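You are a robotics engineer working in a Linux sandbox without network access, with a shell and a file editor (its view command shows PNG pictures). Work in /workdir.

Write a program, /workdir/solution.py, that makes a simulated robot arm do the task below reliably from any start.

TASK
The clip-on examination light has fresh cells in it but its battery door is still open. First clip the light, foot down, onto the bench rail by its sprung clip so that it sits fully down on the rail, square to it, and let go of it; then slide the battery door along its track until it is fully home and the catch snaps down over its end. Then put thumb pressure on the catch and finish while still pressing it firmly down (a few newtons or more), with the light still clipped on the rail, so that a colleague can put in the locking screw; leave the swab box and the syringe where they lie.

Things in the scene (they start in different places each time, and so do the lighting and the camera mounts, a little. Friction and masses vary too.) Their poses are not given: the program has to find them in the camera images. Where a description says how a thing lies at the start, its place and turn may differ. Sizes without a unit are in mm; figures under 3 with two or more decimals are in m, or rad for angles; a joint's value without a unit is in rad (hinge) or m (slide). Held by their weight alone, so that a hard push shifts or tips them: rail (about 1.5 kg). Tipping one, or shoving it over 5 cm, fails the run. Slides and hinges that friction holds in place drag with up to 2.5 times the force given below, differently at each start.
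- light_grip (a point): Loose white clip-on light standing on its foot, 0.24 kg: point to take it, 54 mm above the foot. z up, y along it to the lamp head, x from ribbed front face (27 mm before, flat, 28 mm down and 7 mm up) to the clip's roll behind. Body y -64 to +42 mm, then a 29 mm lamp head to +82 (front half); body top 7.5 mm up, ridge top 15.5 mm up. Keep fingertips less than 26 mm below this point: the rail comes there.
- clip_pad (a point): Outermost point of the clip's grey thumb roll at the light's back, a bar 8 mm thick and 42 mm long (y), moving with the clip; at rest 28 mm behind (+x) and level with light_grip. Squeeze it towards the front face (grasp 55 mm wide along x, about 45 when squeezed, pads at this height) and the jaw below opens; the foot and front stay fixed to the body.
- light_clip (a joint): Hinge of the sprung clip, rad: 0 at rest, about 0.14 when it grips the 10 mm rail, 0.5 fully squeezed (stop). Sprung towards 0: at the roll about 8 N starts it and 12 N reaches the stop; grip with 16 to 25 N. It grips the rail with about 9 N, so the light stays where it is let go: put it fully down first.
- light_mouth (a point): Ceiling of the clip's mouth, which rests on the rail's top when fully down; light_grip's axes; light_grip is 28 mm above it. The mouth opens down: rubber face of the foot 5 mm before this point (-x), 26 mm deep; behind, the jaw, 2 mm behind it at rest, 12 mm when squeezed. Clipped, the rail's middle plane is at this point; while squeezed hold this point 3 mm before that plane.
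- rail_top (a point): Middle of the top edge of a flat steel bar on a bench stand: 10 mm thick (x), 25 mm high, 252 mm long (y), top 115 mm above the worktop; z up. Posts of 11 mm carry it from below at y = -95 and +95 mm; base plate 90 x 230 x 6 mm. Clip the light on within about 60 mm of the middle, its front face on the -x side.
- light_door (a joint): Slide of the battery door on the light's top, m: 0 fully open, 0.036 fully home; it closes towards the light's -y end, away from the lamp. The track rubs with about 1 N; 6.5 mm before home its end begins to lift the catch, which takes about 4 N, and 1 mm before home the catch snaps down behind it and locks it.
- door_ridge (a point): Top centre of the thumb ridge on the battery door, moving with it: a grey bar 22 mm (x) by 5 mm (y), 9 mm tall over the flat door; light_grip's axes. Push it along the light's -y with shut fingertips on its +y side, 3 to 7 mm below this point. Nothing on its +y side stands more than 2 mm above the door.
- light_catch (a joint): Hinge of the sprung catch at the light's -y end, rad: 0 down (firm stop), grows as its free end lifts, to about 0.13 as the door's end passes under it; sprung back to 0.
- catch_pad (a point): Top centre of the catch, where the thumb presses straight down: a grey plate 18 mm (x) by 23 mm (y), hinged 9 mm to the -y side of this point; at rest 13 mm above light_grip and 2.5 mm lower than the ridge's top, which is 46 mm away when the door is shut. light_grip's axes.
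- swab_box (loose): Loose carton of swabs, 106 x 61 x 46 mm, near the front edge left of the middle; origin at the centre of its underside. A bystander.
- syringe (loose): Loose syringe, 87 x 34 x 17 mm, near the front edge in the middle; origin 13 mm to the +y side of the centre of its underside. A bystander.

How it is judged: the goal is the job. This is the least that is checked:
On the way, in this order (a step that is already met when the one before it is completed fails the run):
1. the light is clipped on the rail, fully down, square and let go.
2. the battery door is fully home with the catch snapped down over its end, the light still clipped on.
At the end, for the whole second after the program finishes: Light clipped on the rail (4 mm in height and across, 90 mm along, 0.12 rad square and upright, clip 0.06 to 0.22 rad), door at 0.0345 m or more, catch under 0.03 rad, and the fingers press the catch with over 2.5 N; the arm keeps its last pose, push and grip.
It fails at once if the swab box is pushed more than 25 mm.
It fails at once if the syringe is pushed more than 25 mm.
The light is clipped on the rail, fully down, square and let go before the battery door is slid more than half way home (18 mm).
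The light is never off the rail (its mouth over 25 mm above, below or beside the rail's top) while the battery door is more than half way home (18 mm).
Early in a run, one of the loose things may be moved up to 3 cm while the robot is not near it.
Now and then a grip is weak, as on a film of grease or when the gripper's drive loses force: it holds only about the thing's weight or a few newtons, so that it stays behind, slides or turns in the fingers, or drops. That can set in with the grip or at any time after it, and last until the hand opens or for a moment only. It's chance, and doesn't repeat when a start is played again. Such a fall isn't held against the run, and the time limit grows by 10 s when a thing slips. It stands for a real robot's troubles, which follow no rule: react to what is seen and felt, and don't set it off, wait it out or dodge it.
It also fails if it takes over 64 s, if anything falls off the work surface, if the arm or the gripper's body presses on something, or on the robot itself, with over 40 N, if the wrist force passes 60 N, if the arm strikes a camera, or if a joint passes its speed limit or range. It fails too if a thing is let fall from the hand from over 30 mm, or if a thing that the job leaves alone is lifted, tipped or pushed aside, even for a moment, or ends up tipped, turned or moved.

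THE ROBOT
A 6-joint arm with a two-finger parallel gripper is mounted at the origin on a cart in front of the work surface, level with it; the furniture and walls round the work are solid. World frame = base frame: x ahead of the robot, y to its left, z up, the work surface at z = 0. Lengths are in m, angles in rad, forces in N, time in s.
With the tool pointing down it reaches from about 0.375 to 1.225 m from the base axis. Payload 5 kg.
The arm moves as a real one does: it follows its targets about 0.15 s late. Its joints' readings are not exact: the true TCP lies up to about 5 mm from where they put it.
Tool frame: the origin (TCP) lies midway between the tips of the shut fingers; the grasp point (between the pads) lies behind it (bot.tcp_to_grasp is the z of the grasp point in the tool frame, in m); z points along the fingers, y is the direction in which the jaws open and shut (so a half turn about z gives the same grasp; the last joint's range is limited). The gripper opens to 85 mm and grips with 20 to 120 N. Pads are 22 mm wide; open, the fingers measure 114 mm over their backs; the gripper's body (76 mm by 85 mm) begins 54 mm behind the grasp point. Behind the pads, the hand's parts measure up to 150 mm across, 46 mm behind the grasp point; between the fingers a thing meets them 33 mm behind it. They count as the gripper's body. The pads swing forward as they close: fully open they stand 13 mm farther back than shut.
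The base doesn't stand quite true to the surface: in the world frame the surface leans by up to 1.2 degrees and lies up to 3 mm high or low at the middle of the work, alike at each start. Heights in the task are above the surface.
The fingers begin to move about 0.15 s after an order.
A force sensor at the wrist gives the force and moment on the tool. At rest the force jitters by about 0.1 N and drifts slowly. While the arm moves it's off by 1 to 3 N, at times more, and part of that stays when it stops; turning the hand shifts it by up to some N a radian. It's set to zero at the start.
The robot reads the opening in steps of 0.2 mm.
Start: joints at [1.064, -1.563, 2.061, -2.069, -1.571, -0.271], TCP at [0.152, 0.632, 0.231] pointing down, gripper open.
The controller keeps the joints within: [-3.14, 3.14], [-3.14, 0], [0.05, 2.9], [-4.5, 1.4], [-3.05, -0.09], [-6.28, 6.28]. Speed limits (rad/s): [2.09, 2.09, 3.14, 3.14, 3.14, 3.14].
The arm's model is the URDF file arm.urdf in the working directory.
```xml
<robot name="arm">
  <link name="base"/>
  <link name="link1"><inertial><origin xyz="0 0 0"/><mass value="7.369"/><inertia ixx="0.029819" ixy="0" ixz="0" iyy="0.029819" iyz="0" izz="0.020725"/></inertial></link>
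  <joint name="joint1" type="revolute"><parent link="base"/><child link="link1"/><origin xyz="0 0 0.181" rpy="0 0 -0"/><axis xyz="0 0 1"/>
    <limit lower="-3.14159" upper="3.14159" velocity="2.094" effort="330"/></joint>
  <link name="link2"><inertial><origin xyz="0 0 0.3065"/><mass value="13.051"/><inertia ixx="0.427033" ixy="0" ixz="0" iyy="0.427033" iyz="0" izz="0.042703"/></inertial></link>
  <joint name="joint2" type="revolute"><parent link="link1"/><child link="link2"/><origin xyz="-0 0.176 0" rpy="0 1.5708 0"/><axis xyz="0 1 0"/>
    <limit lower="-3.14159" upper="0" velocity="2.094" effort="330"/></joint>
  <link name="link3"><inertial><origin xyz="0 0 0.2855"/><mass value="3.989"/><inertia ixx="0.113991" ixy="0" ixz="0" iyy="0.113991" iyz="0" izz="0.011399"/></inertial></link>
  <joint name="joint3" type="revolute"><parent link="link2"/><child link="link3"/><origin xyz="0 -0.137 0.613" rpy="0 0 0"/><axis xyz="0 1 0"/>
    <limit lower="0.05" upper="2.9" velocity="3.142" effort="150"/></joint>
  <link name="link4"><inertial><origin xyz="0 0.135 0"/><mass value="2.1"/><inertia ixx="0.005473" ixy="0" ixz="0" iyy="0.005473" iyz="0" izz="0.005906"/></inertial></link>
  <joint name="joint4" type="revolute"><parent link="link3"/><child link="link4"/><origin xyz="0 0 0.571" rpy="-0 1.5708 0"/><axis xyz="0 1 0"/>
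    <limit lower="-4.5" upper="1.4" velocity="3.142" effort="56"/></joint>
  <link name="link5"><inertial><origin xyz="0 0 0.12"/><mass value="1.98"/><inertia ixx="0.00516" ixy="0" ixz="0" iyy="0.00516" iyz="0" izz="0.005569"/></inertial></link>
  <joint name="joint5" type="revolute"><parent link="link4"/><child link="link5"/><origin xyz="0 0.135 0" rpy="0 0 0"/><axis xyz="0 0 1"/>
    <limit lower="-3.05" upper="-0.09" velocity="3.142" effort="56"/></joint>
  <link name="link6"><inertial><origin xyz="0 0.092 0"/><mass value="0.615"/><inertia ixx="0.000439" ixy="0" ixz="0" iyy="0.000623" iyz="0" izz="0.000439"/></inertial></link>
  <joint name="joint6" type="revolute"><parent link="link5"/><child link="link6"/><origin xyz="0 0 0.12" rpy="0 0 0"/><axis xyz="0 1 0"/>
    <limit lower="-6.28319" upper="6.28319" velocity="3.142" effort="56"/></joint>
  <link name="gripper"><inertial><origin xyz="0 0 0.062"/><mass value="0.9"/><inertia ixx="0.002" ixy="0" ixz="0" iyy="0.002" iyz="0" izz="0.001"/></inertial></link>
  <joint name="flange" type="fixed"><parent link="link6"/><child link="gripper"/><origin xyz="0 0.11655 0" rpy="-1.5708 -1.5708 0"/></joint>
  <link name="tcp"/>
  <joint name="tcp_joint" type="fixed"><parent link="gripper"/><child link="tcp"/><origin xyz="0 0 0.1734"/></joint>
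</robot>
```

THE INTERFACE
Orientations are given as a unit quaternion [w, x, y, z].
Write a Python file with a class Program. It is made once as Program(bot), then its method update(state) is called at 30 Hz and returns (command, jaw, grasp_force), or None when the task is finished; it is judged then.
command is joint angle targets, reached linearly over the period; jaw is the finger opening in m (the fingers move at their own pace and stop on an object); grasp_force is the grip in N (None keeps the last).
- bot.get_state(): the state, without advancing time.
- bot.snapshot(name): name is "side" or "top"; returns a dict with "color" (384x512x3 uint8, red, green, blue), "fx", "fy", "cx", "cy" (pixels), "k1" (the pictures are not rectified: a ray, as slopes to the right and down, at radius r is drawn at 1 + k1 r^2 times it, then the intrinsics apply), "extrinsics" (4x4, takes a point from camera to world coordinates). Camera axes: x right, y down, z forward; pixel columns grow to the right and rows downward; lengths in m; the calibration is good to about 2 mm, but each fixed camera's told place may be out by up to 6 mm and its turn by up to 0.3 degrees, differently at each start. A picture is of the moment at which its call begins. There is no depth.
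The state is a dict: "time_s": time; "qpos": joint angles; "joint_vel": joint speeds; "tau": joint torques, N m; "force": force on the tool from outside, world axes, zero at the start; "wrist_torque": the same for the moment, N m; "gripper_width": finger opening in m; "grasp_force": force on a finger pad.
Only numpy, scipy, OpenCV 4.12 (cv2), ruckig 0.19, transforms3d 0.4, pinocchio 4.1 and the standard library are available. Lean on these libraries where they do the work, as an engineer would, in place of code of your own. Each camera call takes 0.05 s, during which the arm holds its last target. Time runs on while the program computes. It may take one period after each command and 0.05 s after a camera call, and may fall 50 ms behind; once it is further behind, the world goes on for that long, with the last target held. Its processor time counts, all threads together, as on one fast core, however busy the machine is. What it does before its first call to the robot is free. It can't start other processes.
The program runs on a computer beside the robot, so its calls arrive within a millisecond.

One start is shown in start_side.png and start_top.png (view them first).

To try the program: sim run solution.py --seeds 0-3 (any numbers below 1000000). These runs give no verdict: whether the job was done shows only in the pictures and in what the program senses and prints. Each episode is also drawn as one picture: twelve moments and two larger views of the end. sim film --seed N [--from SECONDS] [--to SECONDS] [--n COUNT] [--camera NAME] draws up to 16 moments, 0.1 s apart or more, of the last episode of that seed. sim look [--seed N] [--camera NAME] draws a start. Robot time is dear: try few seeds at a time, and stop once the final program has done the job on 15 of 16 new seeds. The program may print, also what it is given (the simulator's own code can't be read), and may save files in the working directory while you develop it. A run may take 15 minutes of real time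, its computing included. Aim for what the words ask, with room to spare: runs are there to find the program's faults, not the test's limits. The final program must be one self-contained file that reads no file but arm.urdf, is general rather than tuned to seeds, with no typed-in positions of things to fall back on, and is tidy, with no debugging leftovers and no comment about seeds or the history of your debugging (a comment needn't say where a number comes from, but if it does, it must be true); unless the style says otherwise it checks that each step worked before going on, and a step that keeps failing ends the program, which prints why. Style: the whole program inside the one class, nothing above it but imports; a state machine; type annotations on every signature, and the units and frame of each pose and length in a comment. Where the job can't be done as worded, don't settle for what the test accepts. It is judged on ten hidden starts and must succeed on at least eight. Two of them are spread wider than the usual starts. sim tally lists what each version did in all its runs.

View /workdir/start_side.png

View /workdir/start_top.png

```bash
cd /workdir; ls -la; sim --help; sim run --help; sim look --help; sim film --help; nproc; python3 -c "import matplotlib; print('mpl')"
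```

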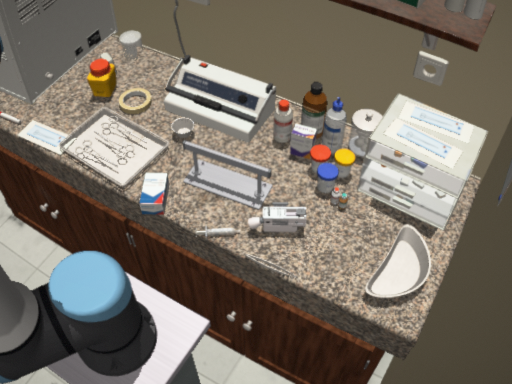

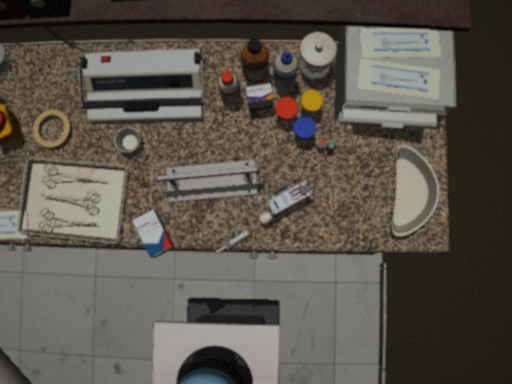

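```text
total 648
drwxr-xr-x  3 agent agent   4096 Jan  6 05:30 .
drwxr-xr-x 23 root  root    4096 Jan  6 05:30 ..
-rw-r--r--  1 agent agent   2861 Jan  1  1970 arm.urdf
drwxr-xr-x  2 agent agent   4096 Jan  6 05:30 pics
-rw-r--r--  1 agent agent 320201 Jan  1  1970 start_side.png
-rw-r--r--  1 agent agent 320182 Jan  1  1970 start_top.png
usage: sim [-h] {run,look,film,tally} ...

positional arguments:
  {run,look,film,tally}

options:
  -h, --help            show this help message and exit
usage: sim run [-h] [--seeds SEEDS] [--film] program

positional arguments:
  program

options:
  -h, --help     show this help message and exit
  --seeds SEEDS
  --film
usage: sim look [-h] [--seed SEED] [--camera CAMERA]

options:
  -h, --help       show this help message and exit
  --seed SEED
  --camera CAMERA
usage: sim film [-h] [--seed SEED] [--from START] [--to STOP] [--n N]
                [--camera CAMERA]

options:
  -h, --help       show this help message and exit
  --seed SEED
  --from START
  --to STOP
  --n N
  --camera CAMERA
4
Traceback (most recent call last):
  File "<string>", line 1, in <module>
    import matplotlib; print('mpl')
    ^^^^^^^^^^^^^^^^^
ModuleNotFoundError: No module named 'matplotlib'
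```

```bash
cd /workdir; mkdir -p dev data; cat > dev/snap.py <<'E'
import numpy as np, pickle, time, os
class Program:
    def __init__(self, bot):
        self.bot=bot
        print([a for a in dir(bot) if not a.startswith('_')], bot.tcp_to_grasp)
        s=bot.get_state(); print(s)
        d={n:[bot.snapshot(n) for _ in range(3)] for n in('side','top')}
        for n in d: print({k:v for k,v in d[n][0].items() if k!='color'})
        i=len(os.listdir('/workdir/data'))
        pickle.dump(d,open(f'/workdir/data/s{time.time():.2f}.pkl','wb'))
    def update(self,s): return None
E
sim run dev/snap.py --seeds 0-1; ls data pics; sim look --seed 2; sim tally
```

```text
seed 0: ran (1.6 s)
  peaks (forces smoothed over 0.04 s; joint_speed as a share of its limit): {'wrist_N': 0.04, 'joint_speed': 0.0}
  printed:
    ['MotionError', 'get_state', 'snapshot', 'tcp_to_grasp'] -0.0187
    {'time_s': 0.0, 'qpos': array([ 1.06399895, -1.56330042,  2.06120195, -2.06879965, -1.57079969,
           -0.2710028 ]), 'joint_vel': array([ 1.81514109e-03, -1.07196040e-03, -4.06220558e-03, -1.20377999e-03,
           -4.24180193e-03,  6.43273325e-05]), 'tau': array([ 7.99538787e-02, -4.13637295e+01, -4.16141989e+01, -4.16285670e+00,
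            1.81857233e-02,  1.45207843e-02]), 'force': array([0., 0., 0.]), 'wrist_torque': array([-5.10163017e-05, -7.17815664e-04,  4.34214160e-04]), 'grasp_force': 0.0, 'gripper_width': 0.085491}
    {'fx': 532.6031741058567, 'fy': 532.6031741058567, 'cx': 262.8206142897093, 'cy': 182.86329310981225, 'k1': -0.24440628043073673, 'extrinsics': array([[ 4.58348569e-01, -6.89141414e-01,  5.61249233e-01,
            -2.58282680e-01],
           [-8.88772129e-01, -3.55987565e-01,  2.88716047e-01,
            -5.07068893e-01],
           [ 8.31562718e-04, -6.31155263e-01, -7.75656072e-01,
             1.11451818e+00],
           [ 0.00000000e+00,  0.00000000e+00,  0.00000000e+00,
             1.00000000e+00]])}
    {'fx': 553.4034564949344, 'fy': 553.4034564949344, 'cx': 260.3410493028183, 'cy': 191.22291914910636, 'k1': -0.20443911350833152, 'extrinsics': array([[ 0.0025919 , -0.98914543,  0.14691702,  0.30647582],
           [-0.9998166 , -0.0053511 , -0.01838853, -0.07478901],
           [ 0.0189751 , -0.14684241, -0.98897788,  1.39558363],
           [ 0.        ,  0.        ,  0.        ,  1.        ]])}
seed 1: ran (1.6 s)
  peaks (forces smoothed over 0.04 s; joint_speed as a share of its limit): {'wrist_N': 0.04, 'joint_speed': 0.0}
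  printed:
    ['MotionError', 'get_state', 'snapshot', 'tcp_to_grasp'] -0.0187
    {'time_s': 0.0, 'qpos': array([ 1.06400023, -1.56329924,  2.06120016, -2.06880092, -1.57079933,
           -0.2709994 ]), 'joint_vel': array([-0.00072436,  0.00071821, -0.00352057,  0.00017177,  0.00282483,
            0.00326859]), 'tau': array([ 8.78182926e-02, -4.14112855e+01, -4.15962495e+01, -4.15747092e+00,
            5.82610265e-02,  3.37864476e-02]), 'force': array([0., 0., 0.]), 'wrist_torque': array([0.00831989, 0.00554627, 0.00313503]), 'grasp_force': 0.0, 'gripper_width': 0.085491}
    {'fx': 532.6031741058567, 'fy': 532.6031741058567, 'cx': 262.8206142897093, 'cy': 182.86329310981225, 'k1': -0.24440628043073673, 'extrinsics': array([[ 0.46290899, -0.70107129,  0.54241526, -0.24078751],
           [-0.8863361 , -0.37376738,  0.27332447, -0.50168529],
           [ 0.01111719, -0.60728658, -0.79440507,  1.13769896],
           [ 0.        ,  0.        ,  0.        ,  1.        ]])}
    {'fx': 553.4034564949344, 'fy': 553.4034564949344, 'cx': 260.3410493028183, 'cy': 191.22291914910636, 'k1': -0.20443911350833152, 'extrinsics': array([[-0.01923477, -0.99227719,  0.12253979,  0.30626855],
           [-0.99959078,  0.01648997, -0.02337431, -0.08555386],
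           [ 0.02117312, -0.12293925, -0.99218831,  1.39128039],
           [ 0.        ,  0.        ,  0.        ,  1.        ]])}
2 run
data:
s1799213468.03.pkl
s1799213468.11.pkl

pics:
picture: /workdir/pics/look_1.png
version 1, dev/snap.py: 2 runs, on seeds 0-1; peak wrist force 0 N, highest fall 0 mm, largest shift of a thing to be left alone 0 mm
The program as it stands hasn't run.
```

```bash
cd /workdir; sim run dev/snap.py --seeds 2-9 | grep -E "^seed|run"; ls data pics; python3 -c "
import cv2; print(cv2.imread('pics/look_1.png').shape)"
```

View /workdir/pics/look_1.png

```text
seed 2: ran (1.6 s)
seed 3: ran (1.6 s)
seed 4: ran (1.6 s)
seed 5: ran (1.6 s)
seed 6: ran (1.6 s)
seed 7: ran (1.6 s)
seed 8: ran (1.6 s)
seed 9: ran (1.6 s)
8 run
data:
s1799213468.03.pkl
s1799213468.11.pkl
s1799213485.13.pkl
s1799213486.63.pkl
s1799213487.92.pkl
s1799213488.04.pkl
s1799213493.61.pkl
s1799213495.43.pkl
s1799213496.28.pkl
s1799213496.39.pkl

pics:
look_1.png
(384, 512, 3)
```

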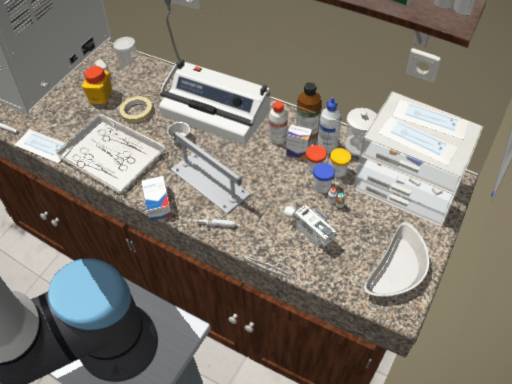

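```bash
cd /workdir; cat > dev/common.py <<'E'
import numpy as np, cv2, pickle, glob
def load(): return [pickle.load(open(f,'rb')) for f in sorted(glob.glob('/workdir/data/s*.pkl'))]
def proj(c,P):
    T=c['extrinsics']; p=(np.asarray(P,float)-T[:3,3])@T[:3,:3]
    s=p[...,:2]/p[...,2:]; s=s*(1+c['k1']*(s**2).sum(-1,keepdims=True))
    return s*[c['fx'],c['fy']]+[c['cx'],c['cy']]
def save(n,im): cv2.imwrite('/workdir/pics/'+n,np.clip(im,0,255).astype(np.uint8)[...,::-1])
E
cat > dev/v1.py <<'E'
from common import *
D=load()
for n,(x0,y0) in (('side',(130,100)),('top',(130,110))):
    t=[cv2.resize(d[n][0]['color'][y0:y0+170,x0:x0+240],None,fx=2.5,fy=2.5,interpolation=cv2.INTER_CUBIC) for d in D[:9]]
    save(n+'.png',np.vstack([np.hstack(t[i:i+3]) for i in (0,3,6)]))
    print([np.std(d[n][0]['color'].astype(float)-d[n][1]['color'])/1.41 for d in D])
E
python3 dev/v1.py
```

View /workdir/pics/side.png

View /workdir/pics/top.png

```text
[np.float64(0.7705960248630893), np.float64(0.7877883920796661), np.float64(0.7688086316283121), np.float64(0.8223476590263161), np.float64(0.8532172410109184), np.float64(0.8078108355141397), np.float64(0.8366972555106625), np.float64(0.8275545475633613), np.float64(0.7524696912275225), np.float64(0.7547423881426086)]
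[np.float64(2.1127371927087957), np.float64(2.086701788021895), np.float64(2.1013644744329687), np.float64(2.115219776907628), np.float64(2.2031089170260545), np.float64(2.14352770866773), np.float64(2.1916174086476694), np.float64(2.2126151851545552), np.float64(2.1403177357064767), np.float64(2.128897073885176)]
```

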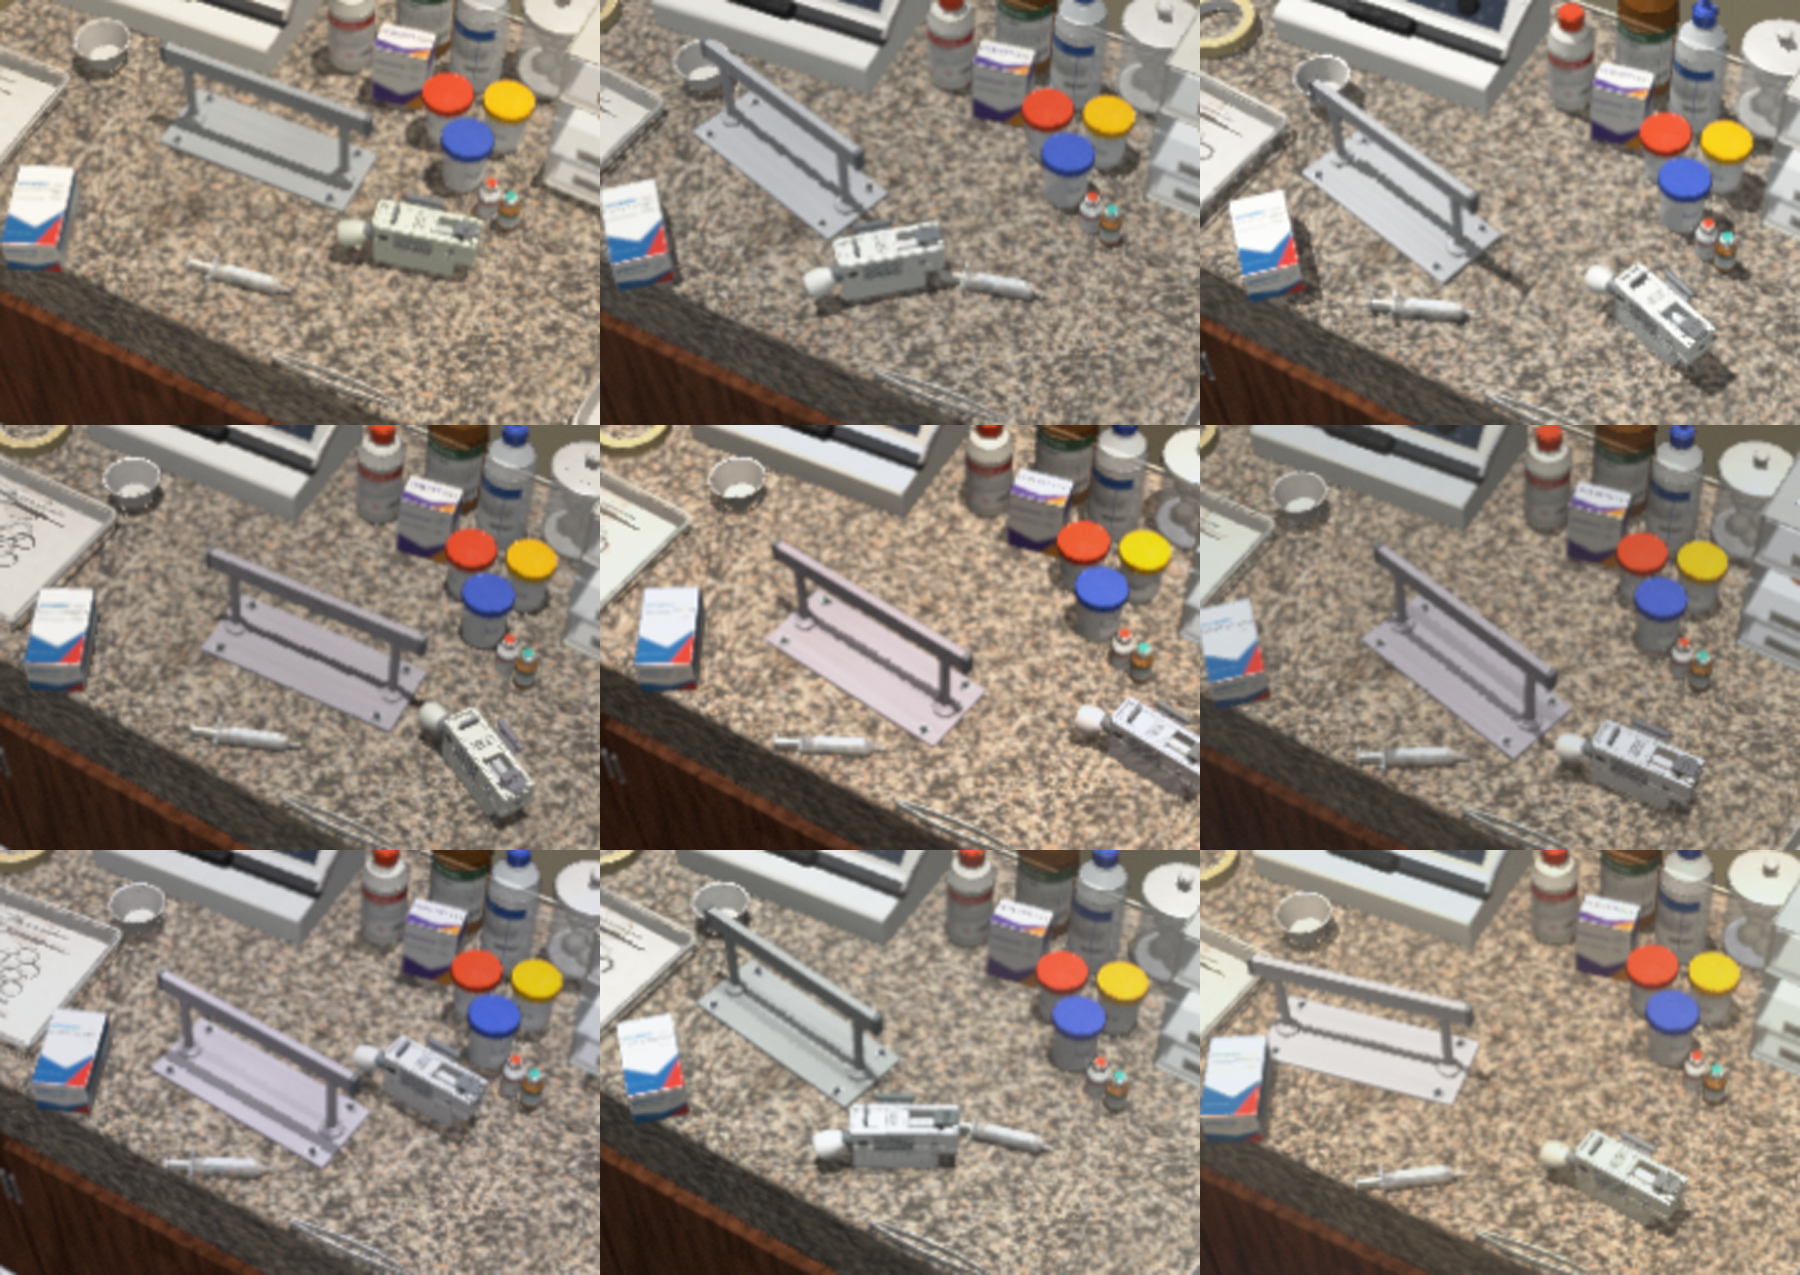

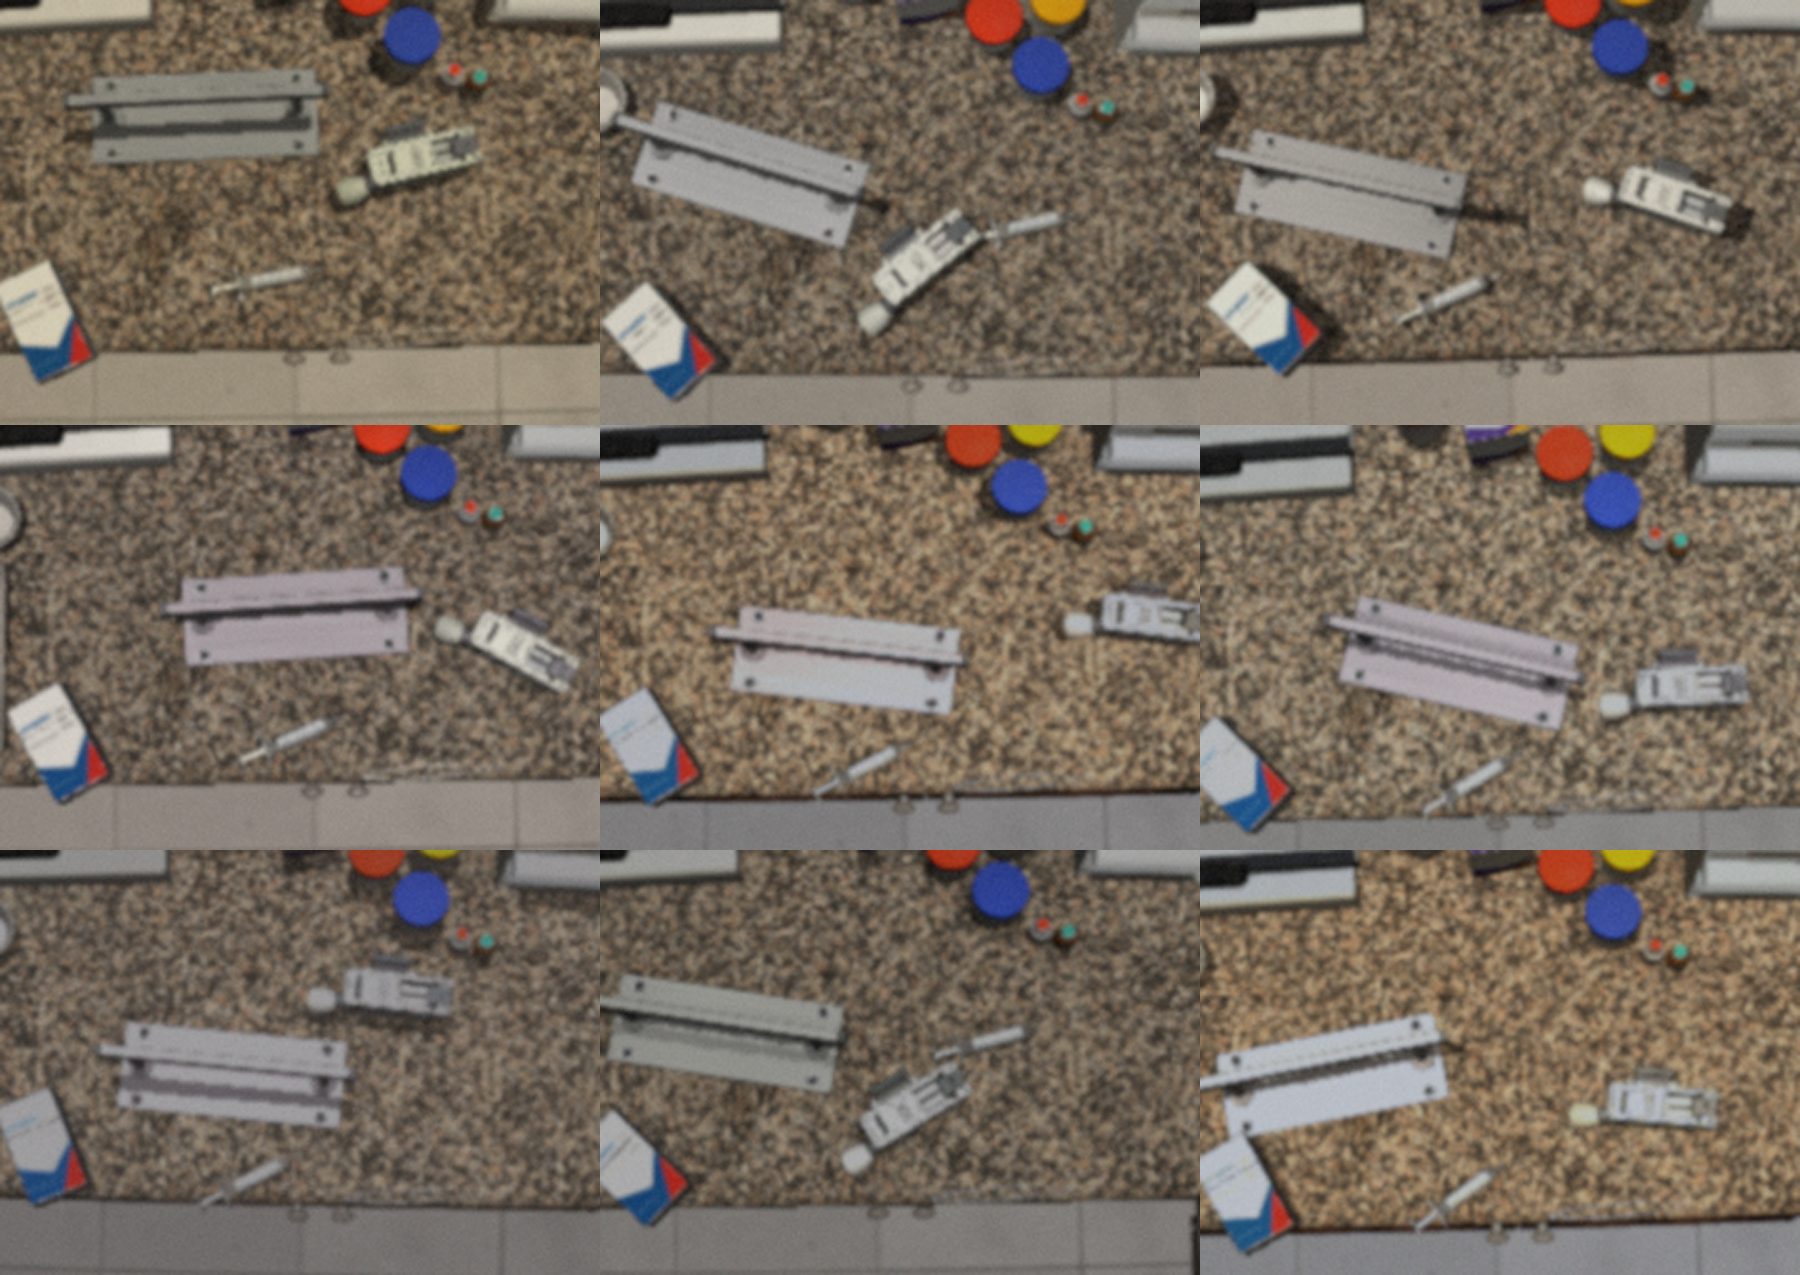

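```bash
cd /workdir; cat > dev/v2.py <<'E'
from common import *
D=load()
side=[(420,235),(280,260),(455,305),(480,330),(560,320),(440,335),(425,230),(295,280),(425,320)]
top=[(410,160),(320,265),(465,198),(510,222),(540,192),(480,262),(385,140),(310,262),(450,255)]
for n,(x0,y0),L in (('side',(130,100),side),('top',(130,110),top)):
    t=[]
    for d,(u,v) in zip(D,L):
        u=int(x0+u/2.5);v=int(y0+v/2.5)
        im=np.mean([c['color'] for c in d[n]],0)[v-30:v+30,u-38:u+38]
        t.append(cv2.resize(im*(1.3 if n=='top' else 1),None,fx=8,fy=8,interpolation=cv2.INTER_LANCZOS4))
    save(n+'.png',np.vstack([np.hstack(t[i:i+3]) for i in (0,3,6)]))
E
python3 dev/v2.py
```

View /workdir/pics/side.png

View /workdir/pics/top.png

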